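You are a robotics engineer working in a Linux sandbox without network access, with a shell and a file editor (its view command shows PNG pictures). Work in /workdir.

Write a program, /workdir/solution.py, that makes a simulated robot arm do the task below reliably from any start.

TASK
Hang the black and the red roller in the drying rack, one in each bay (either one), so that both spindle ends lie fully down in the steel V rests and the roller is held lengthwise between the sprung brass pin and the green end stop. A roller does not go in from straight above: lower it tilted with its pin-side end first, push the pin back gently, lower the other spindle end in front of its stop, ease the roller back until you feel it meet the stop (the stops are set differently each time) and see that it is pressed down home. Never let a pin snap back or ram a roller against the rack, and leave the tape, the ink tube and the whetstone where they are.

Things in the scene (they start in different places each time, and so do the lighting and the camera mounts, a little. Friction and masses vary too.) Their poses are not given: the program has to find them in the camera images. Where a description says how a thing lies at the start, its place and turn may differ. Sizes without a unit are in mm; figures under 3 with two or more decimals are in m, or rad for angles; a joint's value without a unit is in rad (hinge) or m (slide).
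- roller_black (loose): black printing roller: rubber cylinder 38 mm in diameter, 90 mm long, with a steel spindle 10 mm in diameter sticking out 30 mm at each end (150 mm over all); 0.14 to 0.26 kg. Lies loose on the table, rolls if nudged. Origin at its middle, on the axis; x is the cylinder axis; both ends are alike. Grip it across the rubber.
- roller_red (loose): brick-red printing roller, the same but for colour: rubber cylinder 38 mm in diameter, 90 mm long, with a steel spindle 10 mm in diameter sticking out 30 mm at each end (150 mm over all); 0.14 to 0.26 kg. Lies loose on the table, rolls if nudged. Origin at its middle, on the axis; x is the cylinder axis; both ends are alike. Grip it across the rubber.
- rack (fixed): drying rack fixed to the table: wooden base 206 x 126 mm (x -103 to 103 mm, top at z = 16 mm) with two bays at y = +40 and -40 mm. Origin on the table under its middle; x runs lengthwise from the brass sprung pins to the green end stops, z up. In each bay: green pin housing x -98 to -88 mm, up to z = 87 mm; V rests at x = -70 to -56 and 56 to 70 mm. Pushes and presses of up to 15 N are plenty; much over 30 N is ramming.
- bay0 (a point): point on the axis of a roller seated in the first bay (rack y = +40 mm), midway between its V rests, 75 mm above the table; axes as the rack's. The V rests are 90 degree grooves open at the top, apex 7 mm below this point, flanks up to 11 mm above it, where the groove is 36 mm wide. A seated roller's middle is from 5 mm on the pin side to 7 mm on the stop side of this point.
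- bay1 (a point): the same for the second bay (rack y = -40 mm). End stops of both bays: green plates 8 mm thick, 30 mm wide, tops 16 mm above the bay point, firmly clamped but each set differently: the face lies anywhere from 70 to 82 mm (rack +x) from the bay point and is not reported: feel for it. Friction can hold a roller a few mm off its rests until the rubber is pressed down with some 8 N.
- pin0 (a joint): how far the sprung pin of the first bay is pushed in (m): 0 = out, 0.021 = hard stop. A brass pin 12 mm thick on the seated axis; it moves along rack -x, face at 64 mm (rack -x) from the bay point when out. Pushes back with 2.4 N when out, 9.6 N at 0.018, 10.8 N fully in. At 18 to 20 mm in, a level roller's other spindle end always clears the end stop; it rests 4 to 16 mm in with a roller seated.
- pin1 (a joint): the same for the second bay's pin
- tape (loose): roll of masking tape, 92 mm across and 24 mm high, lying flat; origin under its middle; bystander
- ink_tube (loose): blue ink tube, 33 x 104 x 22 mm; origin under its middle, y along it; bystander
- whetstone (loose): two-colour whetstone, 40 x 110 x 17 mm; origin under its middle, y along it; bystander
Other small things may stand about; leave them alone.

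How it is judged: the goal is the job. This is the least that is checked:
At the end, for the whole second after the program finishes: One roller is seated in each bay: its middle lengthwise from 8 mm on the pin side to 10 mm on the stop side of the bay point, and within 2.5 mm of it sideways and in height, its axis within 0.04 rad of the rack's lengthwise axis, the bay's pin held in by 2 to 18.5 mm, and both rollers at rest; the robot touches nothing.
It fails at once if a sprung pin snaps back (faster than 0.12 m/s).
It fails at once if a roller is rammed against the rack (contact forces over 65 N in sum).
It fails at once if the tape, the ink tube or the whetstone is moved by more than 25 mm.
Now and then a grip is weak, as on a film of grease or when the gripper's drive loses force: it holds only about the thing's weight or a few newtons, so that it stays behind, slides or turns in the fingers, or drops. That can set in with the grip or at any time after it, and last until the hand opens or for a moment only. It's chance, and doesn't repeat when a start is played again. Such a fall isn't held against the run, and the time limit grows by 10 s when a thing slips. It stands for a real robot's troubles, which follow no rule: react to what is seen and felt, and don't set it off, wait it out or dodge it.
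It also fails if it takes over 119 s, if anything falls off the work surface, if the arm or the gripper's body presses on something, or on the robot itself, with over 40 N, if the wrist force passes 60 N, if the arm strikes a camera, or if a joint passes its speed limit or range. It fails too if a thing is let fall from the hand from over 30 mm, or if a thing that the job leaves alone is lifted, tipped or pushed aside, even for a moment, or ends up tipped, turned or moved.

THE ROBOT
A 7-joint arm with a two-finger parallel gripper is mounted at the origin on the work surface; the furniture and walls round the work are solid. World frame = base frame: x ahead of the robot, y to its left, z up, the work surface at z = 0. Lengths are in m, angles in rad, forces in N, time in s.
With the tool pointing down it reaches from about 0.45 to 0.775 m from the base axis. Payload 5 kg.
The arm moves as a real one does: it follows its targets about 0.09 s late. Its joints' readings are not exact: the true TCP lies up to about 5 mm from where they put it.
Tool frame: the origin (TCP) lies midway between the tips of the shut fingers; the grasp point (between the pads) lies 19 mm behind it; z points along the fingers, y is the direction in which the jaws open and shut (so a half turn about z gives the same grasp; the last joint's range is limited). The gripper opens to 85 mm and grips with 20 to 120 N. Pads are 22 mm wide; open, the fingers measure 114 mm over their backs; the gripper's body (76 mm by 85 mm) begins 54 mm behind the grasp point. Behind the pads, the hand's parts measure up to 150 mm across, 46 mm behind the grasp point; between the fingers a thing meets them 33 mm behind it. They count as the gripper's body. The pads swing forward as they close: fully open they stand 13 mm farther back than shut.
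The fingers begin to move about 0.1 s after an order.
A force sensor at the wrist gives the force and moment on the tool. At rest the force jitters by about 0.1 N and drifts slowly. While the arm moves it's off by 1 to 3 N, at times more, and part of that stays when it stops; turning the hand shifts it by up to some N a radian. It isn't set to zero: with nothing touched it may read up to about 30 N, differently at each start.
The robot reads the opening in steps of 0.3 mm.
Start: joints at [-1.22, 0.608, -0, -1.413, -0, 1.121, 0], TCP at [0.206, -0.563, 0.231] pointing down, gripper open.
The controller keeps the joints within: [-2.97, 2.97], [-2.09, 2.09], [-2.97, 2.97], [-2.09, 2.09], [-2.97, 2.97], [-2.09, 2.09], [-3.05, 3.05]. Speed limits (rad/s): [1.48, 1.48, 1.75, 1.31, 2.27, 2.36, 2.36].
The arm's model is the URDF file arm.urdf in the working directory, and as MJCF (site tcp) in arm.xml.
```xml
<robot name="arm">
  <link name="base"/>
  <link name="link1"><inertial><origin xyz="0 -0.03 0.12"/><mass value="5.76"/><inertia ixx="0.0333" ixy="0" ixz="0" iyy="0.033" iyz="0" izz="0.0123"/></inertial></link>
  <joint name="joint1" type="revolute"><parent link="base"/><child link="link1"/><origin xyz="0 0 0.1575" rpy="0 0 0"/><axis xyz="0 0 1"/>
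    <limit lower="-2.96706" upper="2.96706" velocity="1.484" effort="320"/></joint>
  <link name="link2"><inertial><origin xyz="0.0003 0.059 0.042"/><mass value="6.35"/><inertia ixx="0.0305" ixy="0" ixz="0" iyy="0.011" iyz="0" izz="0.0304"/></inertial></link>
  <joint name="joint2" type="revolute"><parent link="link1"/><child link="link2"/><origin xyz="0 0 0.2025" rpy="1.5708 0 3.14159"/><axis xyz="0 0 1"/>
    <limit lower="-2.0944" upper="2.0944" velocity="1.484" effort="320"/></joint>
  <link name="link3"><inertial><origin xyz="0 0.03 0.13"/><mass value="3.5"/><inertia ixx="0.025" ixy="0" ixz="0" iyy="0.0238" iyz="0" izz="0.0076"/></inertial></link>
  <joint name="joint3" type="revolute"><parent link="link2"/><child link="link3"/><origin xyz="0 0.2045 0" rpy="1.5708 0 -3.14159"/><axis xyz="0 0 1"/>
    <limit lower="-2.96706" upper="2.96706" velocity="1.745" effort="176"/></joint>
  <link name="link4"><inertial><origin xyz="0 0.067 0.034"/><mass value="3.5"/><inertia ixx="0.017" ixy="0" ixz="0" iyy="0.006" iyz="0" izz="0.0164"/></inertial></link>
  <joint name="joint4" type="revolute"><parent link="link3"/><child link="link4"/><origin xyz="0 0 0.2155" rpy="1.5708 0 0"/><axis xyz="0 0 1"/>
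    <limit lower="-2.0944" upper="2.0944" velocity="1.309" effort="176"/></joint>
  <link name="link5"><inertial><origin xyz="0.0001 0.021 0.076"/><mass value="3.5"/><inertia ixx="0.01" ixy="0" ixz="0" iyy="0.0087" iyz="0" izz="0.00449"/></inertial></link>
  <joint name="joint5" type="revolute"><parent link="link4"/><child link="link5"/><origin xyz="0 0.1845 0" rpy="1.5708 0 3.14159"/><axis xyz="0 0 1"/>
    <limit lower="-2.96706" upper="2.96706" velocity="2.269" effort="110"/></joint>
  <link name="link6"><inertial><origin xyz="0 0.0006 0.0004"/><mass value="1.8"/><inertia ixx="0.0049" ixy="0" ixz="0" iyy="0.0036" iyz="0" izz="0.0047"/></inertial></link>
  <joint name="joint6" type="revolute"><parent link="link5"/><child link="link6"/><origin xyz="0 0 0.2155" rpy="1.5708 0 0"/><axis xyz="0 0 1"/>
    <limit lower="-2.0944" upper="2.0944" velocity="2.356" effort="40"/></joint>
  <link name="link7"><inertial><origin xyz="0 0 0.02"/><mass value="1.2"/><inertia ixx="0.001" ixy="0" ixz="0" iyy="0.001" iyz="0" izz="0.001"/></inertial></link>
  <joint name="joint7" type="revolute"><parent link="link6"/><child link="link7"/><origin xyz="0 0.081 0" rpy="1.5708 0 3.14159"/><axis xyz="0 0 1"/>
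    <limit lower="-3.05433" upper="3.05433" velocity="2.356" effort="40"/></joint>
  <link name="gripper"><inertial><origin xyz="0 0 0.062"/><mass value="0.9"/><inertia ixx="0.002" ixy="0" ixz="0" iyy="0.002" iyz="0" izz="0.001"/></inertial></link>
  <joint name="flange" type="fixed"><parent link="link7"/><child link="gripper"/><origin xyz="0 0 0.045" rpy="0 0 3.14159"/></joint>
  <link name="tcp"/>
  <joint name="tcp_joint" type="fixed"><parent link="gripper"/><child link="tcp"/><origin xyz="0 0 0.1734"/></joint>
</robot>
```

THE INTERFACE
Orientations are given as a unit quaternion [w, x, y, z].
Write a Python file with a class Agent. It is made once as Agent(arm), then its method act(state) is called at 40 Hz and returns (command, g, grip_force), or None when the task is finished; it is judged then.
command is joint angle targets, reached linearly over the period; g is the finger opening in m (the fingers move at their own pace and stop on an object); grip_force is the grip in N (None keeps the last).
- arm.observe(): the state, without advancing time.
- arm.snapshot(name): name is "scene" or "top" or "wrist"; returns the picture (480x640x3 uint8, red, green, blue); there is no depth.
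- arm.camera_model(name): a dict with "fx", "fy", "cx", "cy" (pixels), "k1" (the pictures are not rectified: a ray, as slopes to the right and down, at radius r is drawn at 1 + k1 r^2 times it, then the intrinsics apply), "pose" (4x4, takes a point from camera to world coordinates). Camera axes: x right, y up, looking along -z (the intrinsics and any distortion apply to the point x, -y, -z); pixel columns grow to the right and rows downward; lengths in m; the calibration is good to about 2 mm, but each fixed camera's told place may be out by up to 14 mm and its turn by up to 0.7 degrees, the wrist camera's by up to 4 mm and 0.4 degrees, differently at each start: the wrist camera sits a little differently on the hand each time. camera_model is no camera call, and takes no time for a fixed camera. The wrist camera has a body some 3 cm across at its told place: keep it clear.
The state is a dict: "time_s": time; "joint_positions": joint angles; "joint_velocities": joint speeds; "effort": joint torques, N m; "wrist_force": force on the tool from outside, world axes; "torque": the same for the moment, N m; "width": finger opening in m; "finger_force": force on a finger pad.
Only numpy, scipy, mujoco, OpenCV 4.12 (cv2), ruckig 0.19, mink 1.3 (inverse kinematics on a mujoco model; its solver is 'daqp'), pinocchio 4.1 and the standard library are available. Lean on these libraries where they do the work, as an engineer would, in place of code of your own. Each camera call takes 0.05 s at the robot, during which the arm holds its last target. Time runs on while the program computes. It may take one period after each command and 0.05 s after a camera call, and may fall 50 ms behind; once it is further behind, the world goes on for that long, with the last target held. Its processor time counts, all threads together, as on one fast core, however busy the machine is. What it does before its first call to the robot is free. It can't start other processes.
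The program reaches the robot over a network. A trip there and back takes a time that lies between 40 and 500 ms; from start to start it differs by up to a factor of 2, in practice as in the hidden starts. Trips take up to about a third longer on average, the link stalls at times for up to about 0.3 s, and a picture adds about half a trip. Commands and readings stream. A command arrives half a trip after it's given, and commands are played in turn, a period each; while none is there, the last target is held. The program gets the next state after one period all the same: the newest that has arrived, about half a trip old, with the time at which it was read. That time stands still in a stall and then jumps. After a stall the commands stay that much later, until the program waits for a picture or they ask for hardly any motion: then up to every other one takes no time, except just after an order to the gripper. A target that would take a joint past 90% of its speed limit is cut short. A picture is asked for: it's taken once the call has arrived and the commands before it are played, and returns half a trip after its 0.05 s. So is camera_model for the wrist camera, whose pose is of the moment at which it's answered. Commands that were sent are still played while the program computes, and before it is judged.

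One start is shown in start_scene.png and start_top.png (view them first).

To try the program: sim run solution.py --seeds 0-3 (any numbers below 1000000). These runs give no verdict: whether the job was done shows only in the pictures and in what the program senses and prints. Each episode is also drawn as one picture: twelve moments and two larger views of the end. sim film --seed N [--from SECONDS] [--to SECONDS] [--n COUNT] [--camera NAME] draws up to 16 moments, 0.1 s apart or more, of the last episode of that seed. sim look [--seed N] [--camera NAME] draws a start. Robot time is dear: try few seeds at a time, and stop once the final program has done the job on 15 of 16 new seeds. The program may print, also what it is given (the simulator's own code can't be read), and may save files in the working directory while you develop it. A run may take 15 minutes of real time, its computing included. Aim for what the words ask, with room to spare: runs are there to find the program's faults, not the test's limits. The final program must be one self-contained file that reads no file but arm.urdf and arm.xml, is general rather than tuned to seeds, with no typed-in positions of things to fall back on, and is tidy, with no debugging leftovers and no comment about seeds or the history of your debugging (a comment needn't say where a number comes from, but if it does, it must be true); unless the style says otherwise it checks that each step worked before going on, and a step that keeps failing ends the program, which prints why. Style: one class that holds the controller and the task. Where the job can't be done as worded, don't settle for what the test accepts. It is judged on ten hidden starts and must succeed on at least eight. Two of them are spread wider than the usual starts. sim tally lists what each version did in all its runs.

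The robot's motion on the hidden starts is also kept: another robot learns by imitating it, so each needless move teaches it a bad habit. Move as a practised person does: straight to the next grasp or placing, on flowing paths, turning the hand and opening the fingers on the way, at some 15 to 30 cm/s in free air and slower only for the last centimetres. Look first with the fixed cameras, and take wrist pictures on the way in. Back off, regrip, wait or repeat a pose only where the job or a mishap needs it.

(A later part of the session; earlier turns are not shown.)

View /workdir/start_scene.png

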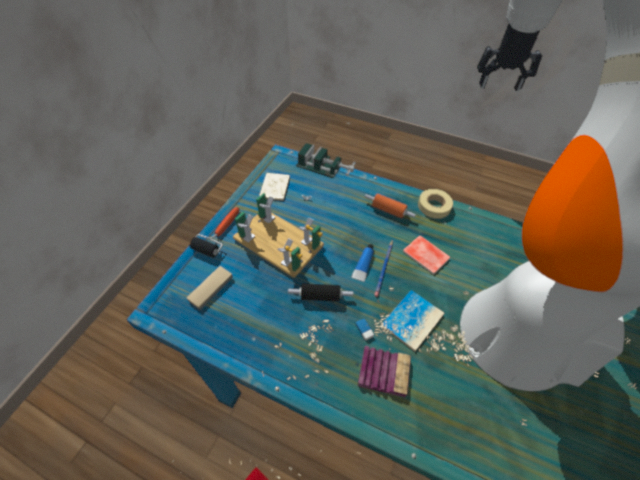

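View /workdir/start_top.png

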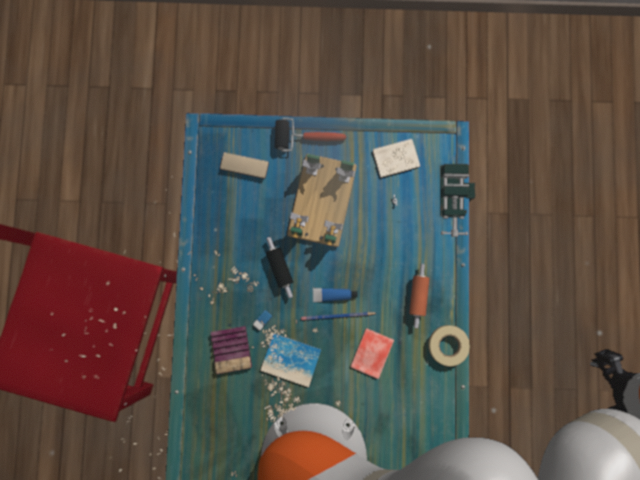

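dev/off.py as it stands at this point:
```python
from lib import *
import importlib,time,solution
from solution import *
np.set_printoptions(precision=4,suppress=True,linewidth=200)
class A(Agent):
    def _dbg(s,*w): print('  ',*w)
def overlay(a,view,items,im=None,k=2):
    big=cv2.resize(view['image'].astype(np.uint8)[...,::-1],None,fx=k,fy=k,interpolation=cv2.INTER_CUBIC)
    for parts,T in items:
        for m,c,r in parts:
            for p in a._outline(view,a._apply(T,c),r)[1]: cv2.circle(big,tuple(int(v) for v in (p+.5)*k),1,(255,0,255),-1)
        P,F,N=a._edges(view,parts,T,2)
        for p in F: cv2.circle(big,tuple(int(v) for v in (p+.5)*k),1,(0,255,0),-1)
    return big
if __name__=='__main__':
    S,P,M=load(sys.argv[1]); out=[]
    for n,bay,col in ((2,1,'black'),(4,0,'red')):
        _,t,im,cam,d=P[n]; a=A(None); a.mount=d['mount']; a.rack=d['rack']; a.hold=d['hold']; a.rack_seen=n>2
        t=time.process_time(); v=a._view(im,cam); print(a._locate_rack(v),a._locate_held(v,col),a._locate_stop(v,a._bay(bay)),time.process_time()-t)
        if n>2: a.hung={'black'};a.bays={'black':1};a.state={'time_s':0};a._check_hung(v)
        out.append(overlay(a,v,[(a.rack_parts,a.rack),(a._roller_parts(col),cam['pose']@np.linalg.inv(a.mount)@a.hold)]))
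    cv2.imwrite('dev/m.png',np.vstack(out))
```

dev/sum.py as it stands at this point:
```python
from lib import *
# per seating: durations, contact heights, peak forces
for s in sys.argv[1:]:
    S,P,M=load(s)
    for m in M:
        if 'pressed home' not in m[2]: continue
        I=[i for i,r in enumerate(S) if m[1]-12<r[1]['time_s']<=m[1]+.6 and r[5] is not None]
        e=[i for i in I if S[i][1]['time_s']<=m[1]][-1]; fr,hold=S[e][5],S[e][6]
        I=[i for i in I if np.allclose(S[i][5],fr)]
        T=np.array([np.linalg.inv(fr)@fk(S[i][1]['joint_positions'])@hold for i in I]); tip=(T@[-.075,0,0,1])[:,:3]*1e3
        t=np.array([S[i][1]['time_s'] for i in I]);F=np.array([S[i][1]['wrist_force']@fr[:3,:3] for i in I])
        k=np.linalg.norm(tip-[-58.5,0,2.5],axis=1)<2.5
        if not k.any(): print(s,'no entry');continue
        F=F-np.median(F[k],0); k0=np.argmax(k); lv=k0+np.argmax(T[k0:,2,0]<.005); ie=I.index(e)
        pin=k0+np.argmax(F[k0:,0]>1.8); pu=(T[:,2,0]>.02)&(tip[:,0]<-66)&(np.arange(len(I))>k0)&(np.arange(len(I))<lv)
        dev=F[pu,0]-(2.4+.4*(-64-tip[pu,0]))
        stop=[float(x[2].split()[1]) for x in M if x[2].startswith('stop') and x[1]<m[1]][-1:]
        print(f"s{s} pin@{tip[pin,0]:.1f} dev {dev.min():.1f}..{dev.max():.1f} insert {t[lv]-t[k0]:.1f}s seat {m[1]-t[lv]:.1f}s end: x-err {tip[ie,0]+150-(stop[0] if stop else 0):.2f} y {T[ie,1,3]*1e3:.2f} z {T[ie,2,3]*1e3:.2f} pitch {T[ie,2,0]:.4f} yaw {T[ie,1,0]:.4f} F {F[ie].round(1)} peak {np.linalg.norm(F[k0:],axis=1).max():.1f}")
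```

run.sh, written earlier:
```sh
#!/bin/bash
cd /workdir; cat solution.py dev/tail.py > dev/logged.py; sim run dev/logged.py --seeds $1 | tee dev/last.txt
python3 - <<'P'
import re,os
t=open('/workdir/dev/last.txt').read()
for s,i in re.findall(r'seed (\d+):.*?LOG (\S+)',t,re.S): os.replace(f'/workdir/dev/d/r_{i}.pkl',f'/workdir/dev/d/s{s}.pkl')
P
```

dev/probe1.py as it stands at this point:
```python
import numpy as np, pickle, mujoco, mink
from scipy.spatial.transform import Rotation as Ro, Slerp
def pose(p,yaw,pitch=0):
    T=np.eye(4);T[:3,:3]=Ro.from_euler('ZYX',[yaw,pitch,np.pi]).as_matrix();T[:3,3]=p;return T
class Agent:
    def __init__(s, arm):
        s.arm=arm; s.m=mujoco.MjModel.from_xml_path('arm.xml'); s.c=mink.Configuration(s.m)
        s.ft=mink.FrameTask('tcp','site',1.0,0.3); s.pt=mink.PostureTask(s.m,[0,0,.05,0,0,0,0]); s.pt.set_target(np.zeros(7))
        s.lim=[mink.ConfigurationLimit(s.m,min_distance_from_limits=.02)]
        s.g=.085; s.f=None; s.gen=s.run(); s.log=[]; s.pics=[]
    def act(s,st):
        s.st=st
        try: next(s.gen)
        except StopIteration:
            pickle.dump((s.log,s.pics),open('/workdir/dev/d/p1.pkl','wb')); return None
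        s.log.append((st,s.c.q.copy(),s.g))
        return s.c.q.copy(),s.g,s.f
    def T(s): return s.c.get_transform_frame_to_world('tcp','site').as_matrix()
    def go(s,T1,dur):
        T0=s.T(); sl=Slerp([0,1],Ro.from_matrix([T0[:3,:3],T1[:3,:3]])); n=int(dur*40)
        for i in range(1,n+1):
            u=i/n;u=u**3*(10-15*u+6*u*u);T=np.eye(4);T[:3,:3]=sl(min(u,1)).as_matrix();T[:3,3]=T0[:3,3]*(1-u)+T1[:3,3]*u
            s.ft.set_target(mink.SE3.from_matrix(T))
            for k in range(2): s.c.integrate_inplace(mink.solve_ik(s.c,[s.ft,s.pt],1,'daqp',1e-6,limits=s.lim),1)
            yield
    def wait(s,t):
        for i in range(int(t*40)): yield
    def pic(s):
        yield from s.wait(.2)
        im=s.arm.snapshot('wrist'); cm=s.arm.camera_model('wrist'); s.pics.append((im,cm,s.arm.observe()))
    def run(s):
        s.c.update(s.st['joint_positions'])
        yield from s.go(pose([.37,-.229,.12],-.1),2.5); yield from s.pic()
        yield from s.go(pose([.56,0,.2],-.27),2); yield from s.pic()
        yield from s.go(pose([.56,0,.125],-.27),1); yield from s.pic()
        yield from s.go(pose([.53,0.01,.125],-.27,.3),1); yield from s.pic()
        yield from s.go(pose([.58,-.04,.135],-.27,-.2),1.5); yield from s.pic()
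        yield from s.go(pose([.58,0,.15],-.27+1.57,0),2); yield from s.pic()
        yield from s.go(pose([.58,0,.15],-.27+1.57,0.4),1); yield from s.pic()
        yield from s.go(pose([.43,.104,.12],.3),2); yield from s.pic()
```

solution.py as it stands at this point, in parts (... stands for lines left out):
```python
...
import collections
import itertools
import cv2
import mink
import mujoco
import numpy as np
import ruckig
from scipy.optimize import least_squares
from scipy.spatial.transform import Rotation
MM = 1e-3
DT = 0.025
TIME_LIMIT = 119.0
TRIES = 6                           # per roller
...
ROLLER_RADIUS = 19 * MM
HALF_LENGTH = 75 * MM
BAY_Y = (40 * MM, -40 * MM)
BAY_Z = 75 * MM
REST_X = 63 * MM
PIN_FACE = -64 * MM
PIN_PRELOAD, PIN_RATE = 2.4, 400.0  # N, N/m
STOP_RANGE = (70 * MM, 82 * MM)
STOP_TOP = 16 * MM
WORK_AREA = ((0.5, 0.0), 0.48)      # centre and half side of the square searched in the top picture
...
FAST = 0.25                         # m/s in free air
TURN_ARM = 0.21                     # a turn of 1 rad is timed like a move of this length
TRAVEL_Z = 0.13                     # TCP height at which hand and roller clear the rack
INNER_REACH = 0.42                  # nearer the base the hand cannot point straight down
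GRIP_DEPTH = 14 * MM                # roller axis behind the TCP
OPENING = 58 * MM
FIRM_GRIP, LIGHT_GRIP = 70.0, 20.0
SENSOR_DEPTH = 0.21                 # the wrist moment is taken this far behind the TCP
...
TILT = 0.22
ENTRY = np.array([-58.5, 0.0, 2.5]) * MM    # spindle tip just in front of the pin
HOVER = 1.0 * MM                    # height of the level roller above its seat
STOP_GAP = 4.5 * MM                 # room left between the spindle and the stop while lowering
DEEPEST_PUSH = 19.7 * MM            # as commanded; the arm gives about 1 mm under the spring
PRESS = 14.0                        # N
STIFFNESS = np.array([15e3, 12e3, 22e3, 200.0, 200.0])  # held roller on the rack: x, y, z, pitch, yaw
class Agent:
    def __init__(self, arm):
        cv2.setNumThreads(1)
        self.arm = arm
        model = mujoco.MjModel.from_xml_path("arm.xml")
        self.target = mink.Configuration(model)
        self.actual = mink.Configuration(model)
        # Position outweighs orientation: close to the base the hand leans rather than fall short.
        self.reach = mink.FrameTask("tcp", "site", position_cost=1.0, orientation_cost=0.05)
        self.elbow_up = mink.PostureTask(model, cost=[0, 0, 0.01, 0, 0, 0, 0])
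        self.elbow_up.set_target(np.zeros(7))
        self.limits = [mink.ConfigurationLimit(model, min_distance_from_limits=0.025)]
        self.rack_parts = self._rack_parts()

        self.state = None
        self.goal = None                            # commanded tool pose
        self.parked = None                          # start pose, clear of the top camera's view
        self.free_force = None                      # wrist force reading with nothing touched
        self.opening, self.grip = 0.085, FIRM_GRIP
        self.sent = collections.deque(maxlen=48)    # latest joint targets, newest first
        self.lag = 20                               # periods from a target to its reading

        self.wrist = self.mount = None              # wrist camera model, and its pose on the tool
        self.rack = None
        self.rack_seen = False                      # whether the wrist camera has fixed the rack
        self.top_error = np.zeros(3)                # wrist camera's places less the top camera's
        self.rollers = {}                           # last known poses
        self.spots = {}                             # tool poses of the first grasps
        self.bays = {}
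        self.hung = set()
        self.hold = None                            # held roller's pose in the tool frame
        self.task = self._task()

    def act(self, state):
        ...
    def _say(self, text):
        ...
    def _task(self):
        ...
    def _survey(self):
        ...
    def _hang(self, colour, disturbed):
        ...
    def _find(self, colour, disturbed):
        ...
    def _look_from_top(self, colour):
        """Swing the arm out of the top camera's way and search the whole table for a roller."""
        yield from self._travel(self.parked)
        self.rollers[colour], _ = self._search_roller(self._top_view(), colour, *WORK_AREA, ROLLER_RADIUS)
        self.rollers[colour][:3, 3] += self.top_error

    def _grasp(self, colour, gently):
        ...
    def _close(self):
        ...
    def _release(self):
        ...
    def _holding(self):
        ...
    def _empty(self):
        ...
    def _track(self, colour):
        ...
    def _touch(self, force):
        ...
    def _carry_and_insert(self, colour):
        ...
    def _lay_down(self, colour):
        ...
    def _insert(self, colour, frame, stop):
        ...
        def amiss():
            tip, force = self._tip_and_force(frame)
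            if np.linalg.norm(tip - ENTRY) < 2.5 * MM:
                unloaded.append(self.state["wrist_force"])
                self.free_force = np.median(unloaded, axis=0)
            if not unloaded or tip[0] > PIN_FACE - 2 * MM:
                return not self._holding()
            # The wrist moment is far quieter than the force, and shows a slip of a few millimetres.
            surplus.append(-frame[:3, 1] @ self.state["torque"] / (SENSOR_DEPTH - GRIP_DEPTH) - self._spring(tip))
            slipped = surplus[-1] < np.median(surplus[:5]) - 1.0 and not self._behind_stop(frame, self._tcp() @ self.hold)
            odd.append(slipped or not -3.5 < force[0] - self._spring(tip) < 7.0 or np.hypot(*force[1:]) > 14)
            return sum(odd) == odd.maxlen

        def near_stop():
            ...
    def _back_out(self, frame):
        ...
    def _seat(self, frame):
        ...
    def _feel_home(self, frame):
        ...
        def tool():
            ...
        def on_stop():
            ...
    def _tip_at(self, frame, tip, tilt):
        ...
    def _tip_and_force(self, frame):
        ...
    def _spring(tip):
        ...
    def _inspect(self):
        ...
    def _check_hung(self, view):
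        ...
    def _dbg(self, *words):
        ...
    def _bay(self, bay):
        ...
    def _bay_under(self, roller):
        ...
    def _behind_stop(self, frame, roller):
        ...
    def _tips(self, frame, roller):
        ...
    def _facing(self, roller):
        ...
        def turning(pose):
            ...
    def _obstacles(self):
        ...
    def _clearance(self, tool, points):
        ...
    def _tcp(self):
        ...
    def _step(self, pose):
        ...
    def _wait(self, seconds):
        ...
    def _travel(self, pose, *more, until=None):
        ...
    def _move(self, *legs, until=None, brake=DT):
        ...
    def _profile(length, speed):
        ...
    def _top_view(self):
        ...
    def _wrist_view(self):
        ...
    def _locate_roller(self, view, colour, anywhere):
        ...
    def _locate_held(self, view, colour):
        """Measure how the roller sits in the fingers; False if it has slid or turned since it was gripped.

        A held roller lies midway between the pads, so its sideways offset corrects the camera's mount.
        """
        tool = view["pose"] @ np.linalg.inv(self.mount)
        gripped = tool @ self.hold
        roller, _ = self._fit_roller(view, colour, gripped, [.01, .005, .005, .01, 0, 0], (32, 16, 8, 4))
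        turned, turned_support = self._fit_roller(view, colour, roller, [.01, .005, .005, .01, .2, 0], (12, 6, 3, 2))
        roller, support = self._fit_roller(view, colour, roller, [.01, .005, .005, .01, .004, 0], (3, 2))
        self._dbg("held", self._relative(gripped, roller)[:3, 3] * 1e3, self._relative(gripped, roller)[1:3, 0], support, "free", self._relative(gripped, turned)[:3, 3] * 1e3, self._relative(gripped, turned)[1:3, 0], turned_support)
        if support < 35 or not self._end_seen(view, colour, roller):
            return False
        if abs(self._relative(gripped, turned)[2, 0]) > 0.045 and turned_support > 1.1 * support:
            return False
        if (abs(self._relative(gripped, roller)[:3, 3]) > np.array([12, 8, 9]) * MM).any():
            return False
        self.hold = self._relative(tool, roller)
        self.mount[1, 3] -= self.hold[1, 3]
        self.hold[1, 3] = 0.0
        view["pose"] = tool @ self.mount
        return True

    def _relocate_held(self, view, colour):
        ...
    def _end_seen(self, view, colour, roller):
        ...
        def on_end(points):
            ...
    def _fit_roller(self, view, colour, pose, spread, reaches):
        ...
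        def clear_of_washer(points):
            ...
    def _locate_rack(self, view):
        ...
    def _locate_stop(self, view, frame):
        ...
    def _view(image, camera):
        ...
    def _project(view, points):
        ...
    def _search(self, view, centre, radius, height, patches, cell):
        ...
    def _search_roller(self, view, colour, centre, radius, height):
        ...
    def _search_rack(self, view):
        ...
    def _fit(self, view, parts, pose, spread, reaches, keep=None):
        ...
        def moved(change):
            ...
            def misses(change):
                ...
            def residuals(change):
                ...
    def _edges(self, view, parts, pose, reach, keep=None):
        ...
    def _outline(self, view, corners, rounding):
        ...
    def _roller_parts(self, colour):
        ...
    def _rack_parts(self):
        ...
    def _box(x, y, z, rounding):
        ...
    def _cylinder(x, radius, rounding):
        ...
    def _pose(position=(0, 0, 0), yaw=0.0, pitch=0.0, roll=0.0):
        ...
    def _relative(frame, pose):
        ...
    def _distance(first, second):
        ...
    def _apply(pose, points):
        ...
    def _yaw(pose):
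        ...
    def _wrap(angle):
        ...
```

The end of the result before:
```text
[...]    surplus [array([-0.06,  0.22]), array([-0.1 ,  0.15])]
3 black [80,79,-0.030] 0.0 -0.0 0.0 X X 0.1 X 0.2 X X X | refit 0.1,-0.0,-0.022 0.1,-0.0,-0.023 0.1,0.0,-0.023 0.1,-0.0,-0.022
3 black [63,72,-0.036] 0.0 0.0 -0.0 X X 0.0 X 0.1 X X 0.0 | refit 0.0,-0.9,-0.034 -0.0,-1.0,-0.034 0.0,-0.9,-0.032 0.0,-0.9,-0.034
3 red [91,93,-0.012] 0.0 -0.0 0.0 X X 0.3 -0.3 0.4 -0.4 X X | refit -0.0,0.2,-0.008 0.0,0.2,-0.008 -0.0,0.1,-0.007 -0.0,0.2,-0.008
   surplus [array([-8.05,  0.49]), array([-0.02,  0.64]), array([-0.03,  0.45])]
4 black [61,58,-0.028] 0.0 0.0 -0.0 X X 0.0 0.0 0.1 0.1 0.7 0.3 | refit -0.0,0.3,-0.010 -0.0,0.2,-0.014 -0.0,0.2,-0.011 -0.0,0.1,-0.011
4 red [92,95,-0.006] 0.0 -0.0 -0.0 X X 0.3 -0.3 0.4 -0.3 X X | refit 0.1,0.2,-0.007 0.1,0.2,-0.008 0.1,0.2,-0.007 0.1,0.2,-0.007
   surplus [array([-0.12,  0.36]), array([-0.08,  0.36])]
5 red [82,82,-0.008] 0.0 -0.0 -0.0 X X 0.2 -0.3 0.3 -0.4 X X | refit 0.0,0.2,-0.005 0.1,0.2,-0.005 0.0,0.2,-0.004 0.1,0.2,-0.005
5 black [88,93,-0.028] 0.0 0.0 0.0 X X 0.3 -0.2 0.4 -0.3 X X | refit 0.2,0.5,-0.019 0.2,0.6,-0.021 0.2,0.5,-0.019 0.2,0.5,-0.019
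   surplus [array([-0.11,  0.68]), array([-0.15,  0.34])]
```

```bash
cd /workdir; python3 - <<'E'
s=open('solution.py').read()
s=s.replace('''        if abs(self._relative(gripped, turned)[2, 0]) > 0.045 and turned_support > 1.1 * support:
            return False
''','''        if not -0.06 < self._relative(gripped, turned)[2, 0] < 0.03:    # a level roller reads about -0.02
            return False
''')
s=s.replace("np.median(surplus[:5]) - 1.0","np.median(surplus[:5]) - 0.8")
s=s.replace('''        yield from self._travel(self.parked)
        self.rollers[colour], _ = self._search_roller(self._top_view(), colour, *WORK_AREA, ROLLER_RADIUS)
''','''        self.ruled_out[colour].append(self.rollers[colour][:3, 3] - self.top_error)
        yield from self._travel(self.parked)
        view = self._top_view()
        for place in self.ruled_out[colour]:
            cv2.circle(view[colour], self._project(view, place).astype(int).tolist(), 12, 0, -1)
        self.rollers[colour], _ = self._search_roller(view, colour, *WORK_AREA, ROLLER_RADIUS)
''').replace("search the whole table for a roller.","search the rest of the table for a roller.")
s=s.replace("        self.bays = {}\n","        self.ruled_out = collections.defaultdict(list)  # places where the wrist camera found no roller\n        self.bays = {}\n")
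open('solution.py','w').write(s)
E
cat > dev/t3.py <<'E'
from off import *
L,P=pickle.load(open('dev/d/p1.pkl','rb')); a=A(None)
for n,c,p in ((4,'black',(.77,.08)),(4,'red',(.77,-.02)),(5,'red',(.77,-.02)),(5,'black',(.77,.08)),(1,'black',(.49,-.1)),(7,'red',(.5,.2)),(2,'red',(.57,.03)),(2,'black',(.6,.06))):
    v=a._view(*P[n][:2]); a.rollers[c]=a._pose([*p,.019])
    for any_ in (False,True):
        t=time.process_time(); r=a._locate_roller(v,c,any_); print(n,c,any_,r is not None,round(a._search_roller(v,c,p,.14,.019)[1],2),round(time.process_time()-t,2))
E
python3 dev/t3.py; dev/run.sh 6-11 | grep -v -e "s: rack" -e "s: stop" -e drawn;  python3 dev/sum.py 6 7 8 9 10 11
```

```text
   roller black [0.7684 0.0981 0.0144] 17 [0.77  0.08  0.019]
4 black False False 0.65 0.07
   roller black [0.647  0.0579 0.0192] 14 [0.77  0.08  0.019]
   anywhere [0.7356 0.0918 0.089 ] [0.1427 0.9757 0.1665] 27
4 black True False 0.65 0.28
   roller red [ 0.7603 -0.0055  0.0162] 31 [ 0.77  -0.02   0.019]
4 red False False 0.92 0.07
   roller red [ 0.7603 -0.0055  0.0162] 31 [ 0.77  -0.02   0.019]
   anywhere [ 0.7603 -0.0055  0.0176] [ 0.0067 -1.      0.    ] 35.65
4 red True False 0.92 0.28
   roller red [ 0.7627 -0.0056  0.0159] 34 [ 0.77  -0.02   0.019]
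5 red False False 0.93 0.07
   roller red [ 0.7627 -0.0056  0.0159] 34 [ 0.77  -0.02   0.019]
   anywhere [ 0.7627 -0.0056  0.0174] [ 0.0096 -1.      0.    ] 39.099999999999994
5 red True False 0.93 0.27
   roller black [0.7261 0.0905 0.0155] 9 [0.77  0.08  0.019]
5 black False False 0.6 0.07
   roller black [0.6483 0.0146 0.0205] 11 [0.77  0.08  0.019]
   anywhere [0.7255 0.1181 0.087 ] [-0.0022 -0.9993 -0.0367] 28
5 black True False 0.6 0.21
   roller black [ 0.4873 -0.11    0.0168] 79 [ 0.49  -0.1    0.019]
1 black False True 1.67 0.07
   roller black [ 0.4873 -0.11    0.0168] 79 [ 0.49  -0.1    0.019]
   anywhere [ 0.4873 -0.11    0.0179] [0.4297 0.903  0.    ] 90.85
1 black True True 1.67 0.25
   roller red [0.4998 0.2174 0.0184] 109 [0.5   0.2   0.019]
7 red False True 1.33 0.06
   roller red [0.4998 0.2174 0.0184] 109 [0.5   0.2   0.019]
   anywhere [0.4998 0.2174 0.0187] [0.732  0.6813 0.    ] 125.35
7 red True True 1.33 0.26
   roller red [0.5682 0.0198 0.0209] 11 [0.57  0.03  0.019]
2 red False False 0.61 0.07
   roller red [0.6461 0.0528 0.019 ] 16 [0.57  0.03  0.019]
   anywhere [0.6396 0.0412 0.0374] [0.2657 0.9641 0.0026] 27
2 red True False 0.61 0.28
   roller black [0.6445 0.053  0.0191] 15 [0.6   0.06  0.019]
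2 black False False 0.77 0.07
   roller black [0.4908 0.151  0.0183] 12 [0.6   0.06  0.019]
   anywhere [0.6398 0.041  0.0415] [ 0.2624  0.9634 -0.0544] 30
2 black True False 0.77 0.27
seed 6: ran (40.55 s, 1.3 s of it while the program computed)
  peaks (forces smoothed over 0.04 s; joint_speed as a share of its limit): {'wrist_N': 30.02, 'joint_speed': 0.63}
  printed:
    LOG 219462007_2089
      3.3 s: roller red [ 0.4932 -0.2519  0.0187] 110 [ 0.496 -0.256  0.019]
      3.3 s: grasp 0.01 -1.0 [0.01, 0.01, 0.01, 0.01, 0.01, 0.01, 0.01]
      6.7 s: held [ 1.1886 -1.3685  1.9231] [ 0.01   -0.0044] 88 free [ 1.4026 -1.5759  1.9482] [ 0.0221 -0.0635] 92
      6.7 s: the red roller did not stay put in the fingers
     12.1 s: roller red [ 0.493  -0.253   0.0193] 95 [ 0.4932 -0.2519  0.0203]
     12.1 s: anywhere [ 0.493  -0.253   0.0191] [0.6897 0.7241 0.    ] 109.25
     12.8 s: roller red [ 0.4933 -0.2531  0.019 ] 97 [ 0.493  -0.253   0.0191]
     12.8 s: anywhere [ 0.4933 -0.2531  0.019 ] [0.6901 0.7237 0.    ] 111.55
     12.8 s: grasp 0.01 -1.0 [0.01, 0.01, 0.01, 0.01, 0.01, 0.01, 0.01]
     18.2 s: held [ 1.9951 -1.3872  1.7301] [ 0.0102 -0.0034] 88 free [ 2.1988 -1.5843  1.6681] [ 0.0209 -0.0587] 91
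     22.6 s: the push on the pin feels wrong
     23.4 s: refit [([0.0002, -0.0005, -0.0287], 87), ([0.0002, -0.0005, -0.0281], 87), ([0.0002, -0.0006, -0.0263], 87)]
     24.8 s: the red roller is pressed home in bay 1
     27.1 s: roller black [0.4758 0.1138 0.0194] 116 [0.4732 0.1161 0.019 ]
     27.1 s: grasp 0.01 -1.0 [0.01, 0.01, 0.01, 0.01, 0.01, 0.01, 0.01]
     30.8 s: held [ 0.4894  0.2243 -0.3106] [ 0.0011 -0.0051] 84 free [ 0.8479 -0.1245  0.7721] [ 0.014  -0.0532] 101
     30.8 s: check red [-3.7773 -0.6445  0.1819] [-0.014  -0.0036] 103
     35.0 s: the push on the pin feels wrong
     35.7 s: refit [([0.0027, -0.0015, -0.0157], 84), ([0.0027, -0.0016, -0.0151], 84), ([0.0027, -0.0016, -0.0145], 83), ([0.0042, -0.0018, -0.0139], 71), ([0.0027, -0.0016, -0.0151], 83)]
     37.5 s: the black roller is pressed home in bay 0
     39.1 s: check black [ 1.1952 -0.1038 -0.6968] [ 0.0008 -0.0152] 96
     39.1 s: check red [-3.9571 -0.1544  0.0145] [-0.0083 -0.004 ] 89
     39.1 s: both rollers are seated
seed 7: ran (29.74 s, 0.42 s of it while the program computed)
  peaks (forces smoothed over 0.04 s; joint_speed as a share of its limit): {'wrist_N': 20.57, 'joint_speed': 0.64}
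  printed:
    LOG 219462070_2091
      3.3 s: roller black [ 0.4728 -0.1982  0.0175] 103 [ 0.476 -0.196  0.019]
      3.3 s: grasp 0.01 -1.0 [0.01, 0.01, 0.01, 0.01, 0.01, 0.01, 0.01]
      7.6 s: held [-0.4563  1.3033 -1.5541] [ 0.0043 -0.0006] 87 free [-0.3669  1.2685 -1.437 ] [ 0.0059 -0.0066] 89
     15.3 s: the black roller is pressed home in bay 1
     17.8 s: roller red [0.4241 0.1563 0.0179] 100 [0.4248 0.1578 0.019 ]
     17.8 s: grasp 0.01 -1.0 [0.01, 0.01, 0.01, 0.01, 0.01, 0.01, 0.01]
     20.9 s: held [-0.2904 -0.1382 -4.6298] [ 0.0055 -0.0027] 98 free [-0.1954 -0.2646 -4.2488] [ 0.0096 -0.0193] 101
     20.9 s: check black [ 0.5711 -1.0822  0.6621] [-0.0024 -0.0085] 105
     26.8 s: the red roller is pressed home in bay 0
     28.3 s: check black [ 0.2254 -0.9247 -0.6144] [ 0.0015 -0.0059] 88
     28.3 s: check red [ 1.1352 -0.4769  0.1359] [ 0.006 -0.015] 91
     28.3 s: both rollers are seated
seed 8: ran (30.51 s, 0.54 s of it while the program computed)
  peaks (forces smoothed over 0.04 s; joint_speed as a share of its limit): {'wrist_N': 17.13, 'joint_speed': 0.43}
  printed:
    LOG 219462128_2088
      3.1 s: roller red [ 0.3663 -0.2526  0.0171] 100 [ 0.368 -0.26   0.019]
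      3.1 s: grasp 0.01 -1.0 [0.01, 0.01, 0.01, 0.01, 0.01, 0.01, 0.01]
      7.1 s: held [-0.1061  1.6161 -1.726 ] [ 0.0001 -0.0014] 90 free [ 0.0647  1.4784 -1.3062] [ 0.004  -0.0163] 93
     13.7 s: the red roller is pressed home in bay 1
     16.3 s: roller black [0.4589 0.1974 0.0174] 103 [0.4583 0.2034 0.019 ]
     16.3 s: grasp 0.01 -1.0 [0.01, 0.01, 0.01, 0.01, 0.01, 0.01, 0.01]
     20.2 s: held [ 0.1443  0.0238 -2.1119] [-0.002   0.0004] 93 free [ 0.125  0.056 -2.203] [-0.0024  0.0014] 92
     20.2 s: check red [-0.3463 -1.4205  1.0422] [-0.0026 -0.009 ] 91
     27.4 s: the black roller is pressed home in bay 0
     29.0 s: check black [-3.0359 -0.934  -0.257 ] [ 0.0061 -0.0276] 93
     29.0 s: check red [-0.4561 -1.206   0.4089] [ 0.0036 -0.0034] 95
     29.0 s: both rollers are seated
seed 9: ran (25.76 s, 0.53 s of it while the program computed)
  peaks (forces smoothed over 0.04 s; joint_speed as a share of its limit): {'wrist_N': 16.21, 'joint_speed': 0.62}
  printed:
    LOG 219462130_2090
      3.1 s: roller red [ 0.4638 -0.2863  0.0175] 95 [ 0.476 -0.276  0.019]
      3.1 s: grasp 0.01 -1.0 [0.01, 0.01, 0.01, 0.01, 0.01, 0.01, 0.01]
      6.5 s: held [ 0.1445 -1.6225 -0.8102] [-0.0003 -0.0021] 68 free [ 0.4194 -1.9103  0.1862] [ 0.0135 -0.0443] 75
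     11.7 s: the red roller is pressed home in bay 1
     13.9 s: roller black [0.535  0.1459 0.0183] 58 [0.5358 0.1457 0.019 ]
     13.9 s: grasp 0.01 -1.0 [0.01, 0.01, 0.01, 0.01, 0.01, 0.01, 0.01]
     17.0 s: held [-0.4414  0.0353 -1.7798] [ 0.0015 -0.0022] 61 free [-0.4912 -0.4882 -0.1115] [ 0.0101 -0.0329] 69
     17.0 s: check red [ 3.44   -1.0983  0.0419] [-0.0063 -0.0054] 109
     22.7 s: the black roller is pressed home in bay 0
     24.3 s: check black [ 5.8825 -0.8807  0.691 ] [ 0.0063 -0.0112] 59
     24.3 s: check red [ 3.3045 -0.5089  0.6354] [0.0017 0.0126] 75
     24.3 s: both rollers are seated
seed 10: ran (28.96 s, 0.47 s of it while the program computed)
  peaks (forces smoothed over 0.04 s; joint_speed as a share of its limit): {'wrist_N': 16.35, 'joint_speed': 0.66}
  printed:
    LOG 219503741_2125
      3.4 s: roller black [ 0.5111 -0.1794  0.0147] 104 [ 0.508 -0.172  0.019]
      3.4 s: grasp 0.01 -1.0 [0.01, 0.01, 0.01, 0.01, 0.01, 0.01, 0.01]
      7.3 s: held [-0.7513  2.7022 -2.2246] [-0.0001 -0.0017] 74 free [-0.5236  2.5306 -1.7113] [ 0.0042 -0.0171] 81
     13.7 s: the black roller is pressed home in bay 1
     16.4 s: roller red [0.4235 0.2378 0.0157] 99 [0.4231 0.2406 0.019 ]
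     16.4 s: grasp 0.01 -1.0 [0.01, 0.01, 0.01, 0.01, 0.01, 0.01, 0.01]
     19.8 s: held [-1.067  -0.2218 -2.9475] [ 0.0051 -0.0009] 91 free [-0.9021 -0.3825 -2.4581] [ 0.0092 -0.016 ] 96
     19.8 s: check black [-1.6217 -0.5142  0.5261] [ 0.004  -0.0051] 102
     25.9 s: the red roller is pressed home in bay 0
     27.5 s: check black [-1.8931 -0.4253 -0.5452] [ 0.0064 -0.0013] 91
     27.5 s: check red [-1.1812  0.0561 -0.3253] [ 0.0045 -0.0162] 89
     27.5 s: both rollers are seated
seed 11: ran (62.16 s, 2.11 s of it while the program computed)
  peaks (forces smoothed over 0.04 s; joint_speed as a share of its limit): {'wrist_N': 25.21, 'joint_speed': 0.56}
  printed:
    LOG 219504907_2128
      3.0 s: roller red [ 0.4341 -0.1867  0.0155] 113 [ 0.42  -0.184  0.019]
      3.0 s: grasp 0.01 -1.0 [0.01, 0.01, 0.01, 0.01, 0.003, 0.01, -0.001]
      6.6 s: held [ 0.4196 -1.0901 -1.8382] [ 0.0027 -0.0025] 91 free [ 0.749  -1.3411 -1.0572] [ 0.0109 -0.0345] 96
     10.9 s: the push on the pin feels wrong
     11.6 s: refit [([0.0, -0.0003, -0.0027], 80), ([0.0001, -0.0003, -0.0015], 79), ([0.0, -0.0003, -0.0025], 80)]
     13.0 s: the red roller is pressed home in bay 1
     16.0 s: roller black [0.3454 0.259  0.0154] 102 [0.3381 0.2573 0.019 ]
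     16.0 s: grasp 0.01 -1.0 [0.01, 0.01, 0.01, 0.01, 0.01, 0.01, 0.01]
     20.0 s: held [ 0.0203  0.1033 -2.556 ] [-0.001  -0.0012] 96 free [ 0.0475  0.0569 -2.4044] [ 0.0006 -0.0076] 97
     20.0 s: check red [-2.7588 -2.5919 -1.5106] [-0.0195 -0.0224] 101
     20.0 s: the red roller does not look seated
     22.3 s: the push on the pin feels wrong
     23.1 s: refit [([0.0029, -0.0018, -0.0102], 82), ([0.0033, -0.0016, -0.0158], 82), ([0.0029, -0.0018, -0.0101], 82), ([0.0036, -0.0017, -0.0137], 82), ([0.0029, -0.0018, -0.0102], 82), ([0.0036, -0.0017, -0.0131], 83)]
     24.3 s: the black roller did not stay put in the fingers
     31.6 s: roller red [ 0.4485 -0.0748  0.0185] 31 [ 0.4723 -0.0872  0.071 ]
     31.6 s: anywhere [ 0.4701 -0.088   0.0715] [ 0.9772 -0.2116 -0.0186] 95
     32.2 s: roller red [ 0.4487 -0.075   0.02  ] 30 [ 0.4701 -0.088   0.0715]
     32.2 s: anywhere [ 0.4701 -0.0879  0.0712] [ 0.9775 -0.2094 -0.0254] 96
     32.2 s: grasp 0.01 -0.9997 [0.01, 0.01, 0.01, 0.01, 0.01, 0.01, 0.01]
     35.8 s: the roller gives way in the fingers, gripping afresh
     39.1 s: roller red [ 0.4489 -0.075   0.0202] 30 [ 0.4701 -0.0879  0.0712]
     39.1 s: anywhere [ 0.4699 -0.0881  0.0717] [ 0.9774 -0.2102 -0.0236] 94
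     39.7 s: roller red [ 0.4489 -0.075   0.0199] 30 [ 0.4699 -0.0881  0.0717]
     39.7 s: anywhere [ 0.4701 -0.0881  0.0716] [ 0.9774 -0.2102 -0.0245] 94
     39.7 s: grasp 0.01 -0.9997 [0.01, 0.01, 0.01, 0.01, 0.01, 0.01, 0.01]
     43.8 s: the red roller is pressed home in bay 1
     46.7 s: roller black [0.3476 0.2613 0.016 ] 92 [0.3463 0.2624 0.0142]
     46.7 s: anywhere [0.3476 0.2613 0.0175] [0.2691 0.9631 0.    ] 105.8
     47.3 s: roller black [0.3479 0.2606 0.0158] 93 [0.3476 0.2613 0.0175]
     47.3 s: anywhere [0.3479 0.2606 0.0174] [0.2731 0.962  0.    ] 106.95
     47.3 s: grasp 0.01 -1.0 [0.01, 0.01, 0.01, 0.01, 0.01, 0.01, 0.01]
     53.0 s: held [ 0.7345 -0.1078 -2.1038] [0.0031 0.0001] 96 free [ 0.7621 -0.0914 -2.146 ] [0.0026 0.0021] 96
     53.0 s: check red [-2.5234 -2.2317 -0.1142] [-0.0113 -0.0102] 101
     59.2 s: the black roller is pressed home in bay 0
     60.7 s: check black [ 1.7353  0.0361 -2.3589] [ 0.0104 -0.0489] 79
     60.7 s: check red [-2.3972 -1.412   0.0197] [-0.0027 -0.0108] 91
     60.7 s: both rollers are seated
6 run
s6 pin@-66.4 dev -1.1..0.7 insert 2.6s seat 2.4s end: x-err 0.05 y -0.05 z 1.30 pitch 0.0012 yaw 0.0004 F [ 1.4 -0.8 14.9] peak 18.8
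s6 pin@-62.2 dev -1.1..0.3 insert 2.2s seat 2.7s end: x-err -0.39 y 0.01 z 0.37 pitch -0.0007 yaw 0.0000 F [-6.5 -0.7 14.7] peak 33.5
s7 pin@-63.2 dev -0.9..1.3 insert 2.8s seat 3.4s end: x-err 0.73 y 0.06 z 0.26 pitch 0.0009 yaw -0.0002 F [-2.2  0.3 14.7] peak 16.3
s7 pin@-64.8 dev -1.5..0.6 insert 2.6s seat 1.7s end: x-err -0.73 y -0.09 z -0.10 pitch 0.0012 yaw -0.0002 F [-3.6  0.1 14.4] peak 17.8
s8 pin@-63.9 dev -1.4..0.5 insert 2.8s seat 2.2s end: x-err 0.12 y 0.06 z 0.51 pitch 0.0004 yaw -0.0001 F [-1.1  1.5 14.5] peak 17.4
s8 pin@-64.4 dev -0.9..1.6 insert 2.7s seat 2.8s end: x-err -0.19 y 0.23 z -0.11 pitch 0.0027 yaw -0.0007 F [-0.3  1.  15.2] peak 18.2
s9 pin@-64.5 dev -1.1..1.1 insert 2.4s seat 1.2s end: x-err -0.60 y 0.17 z 0.55 pitch -0.0004 yaw 0.0001 F [-5.6  1.5 14.8] peak 18.9
s9 pin@-64.1 dev -1.2..0.9 insert 2.5s seat 1.8s end: x-err -0.43 y 0.02 z 0.18 pitch -0.0002 yaw -0.0000 F [-5.7  0.5 14.8] peak 17.5
s10 pin@-62.7 dev -1.2..1.1 insert 2.7s seat 2.1s end: x-err 0.53 y -0.06 z 0.35 pitch 0.0006 yaw -0.0002 F [-2.4  0.1 14.8] peak 18.9
s10 pin@-64.1 dev -1.2..0.8 insert 2.7s seat 1.9s end: x-err -0.93 y 0.01 z -0.05 pitch 0.0012 yaw -0.0002 F [-3.3  0.3 14.6] peak 17.9
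s11 pin@-63.1 dev -1.3..0.9 insert 2.7s seat 2.3s end: x-err 0.28 y 0.23 z 1.12 pitch 0.0004 yaw 0.0004 F [-1.8  2.7 15.2] peak 19.5
11 no entry
s11 pin@-64.5 dev -1.2..0.5 insert 2.4s seat 2.0s end: x-err -0.54 y 0.24 z -0.01 pitch 0.0004 yaw 0.0001 F [-3.4  0.5 14.5] peak 17.4
```

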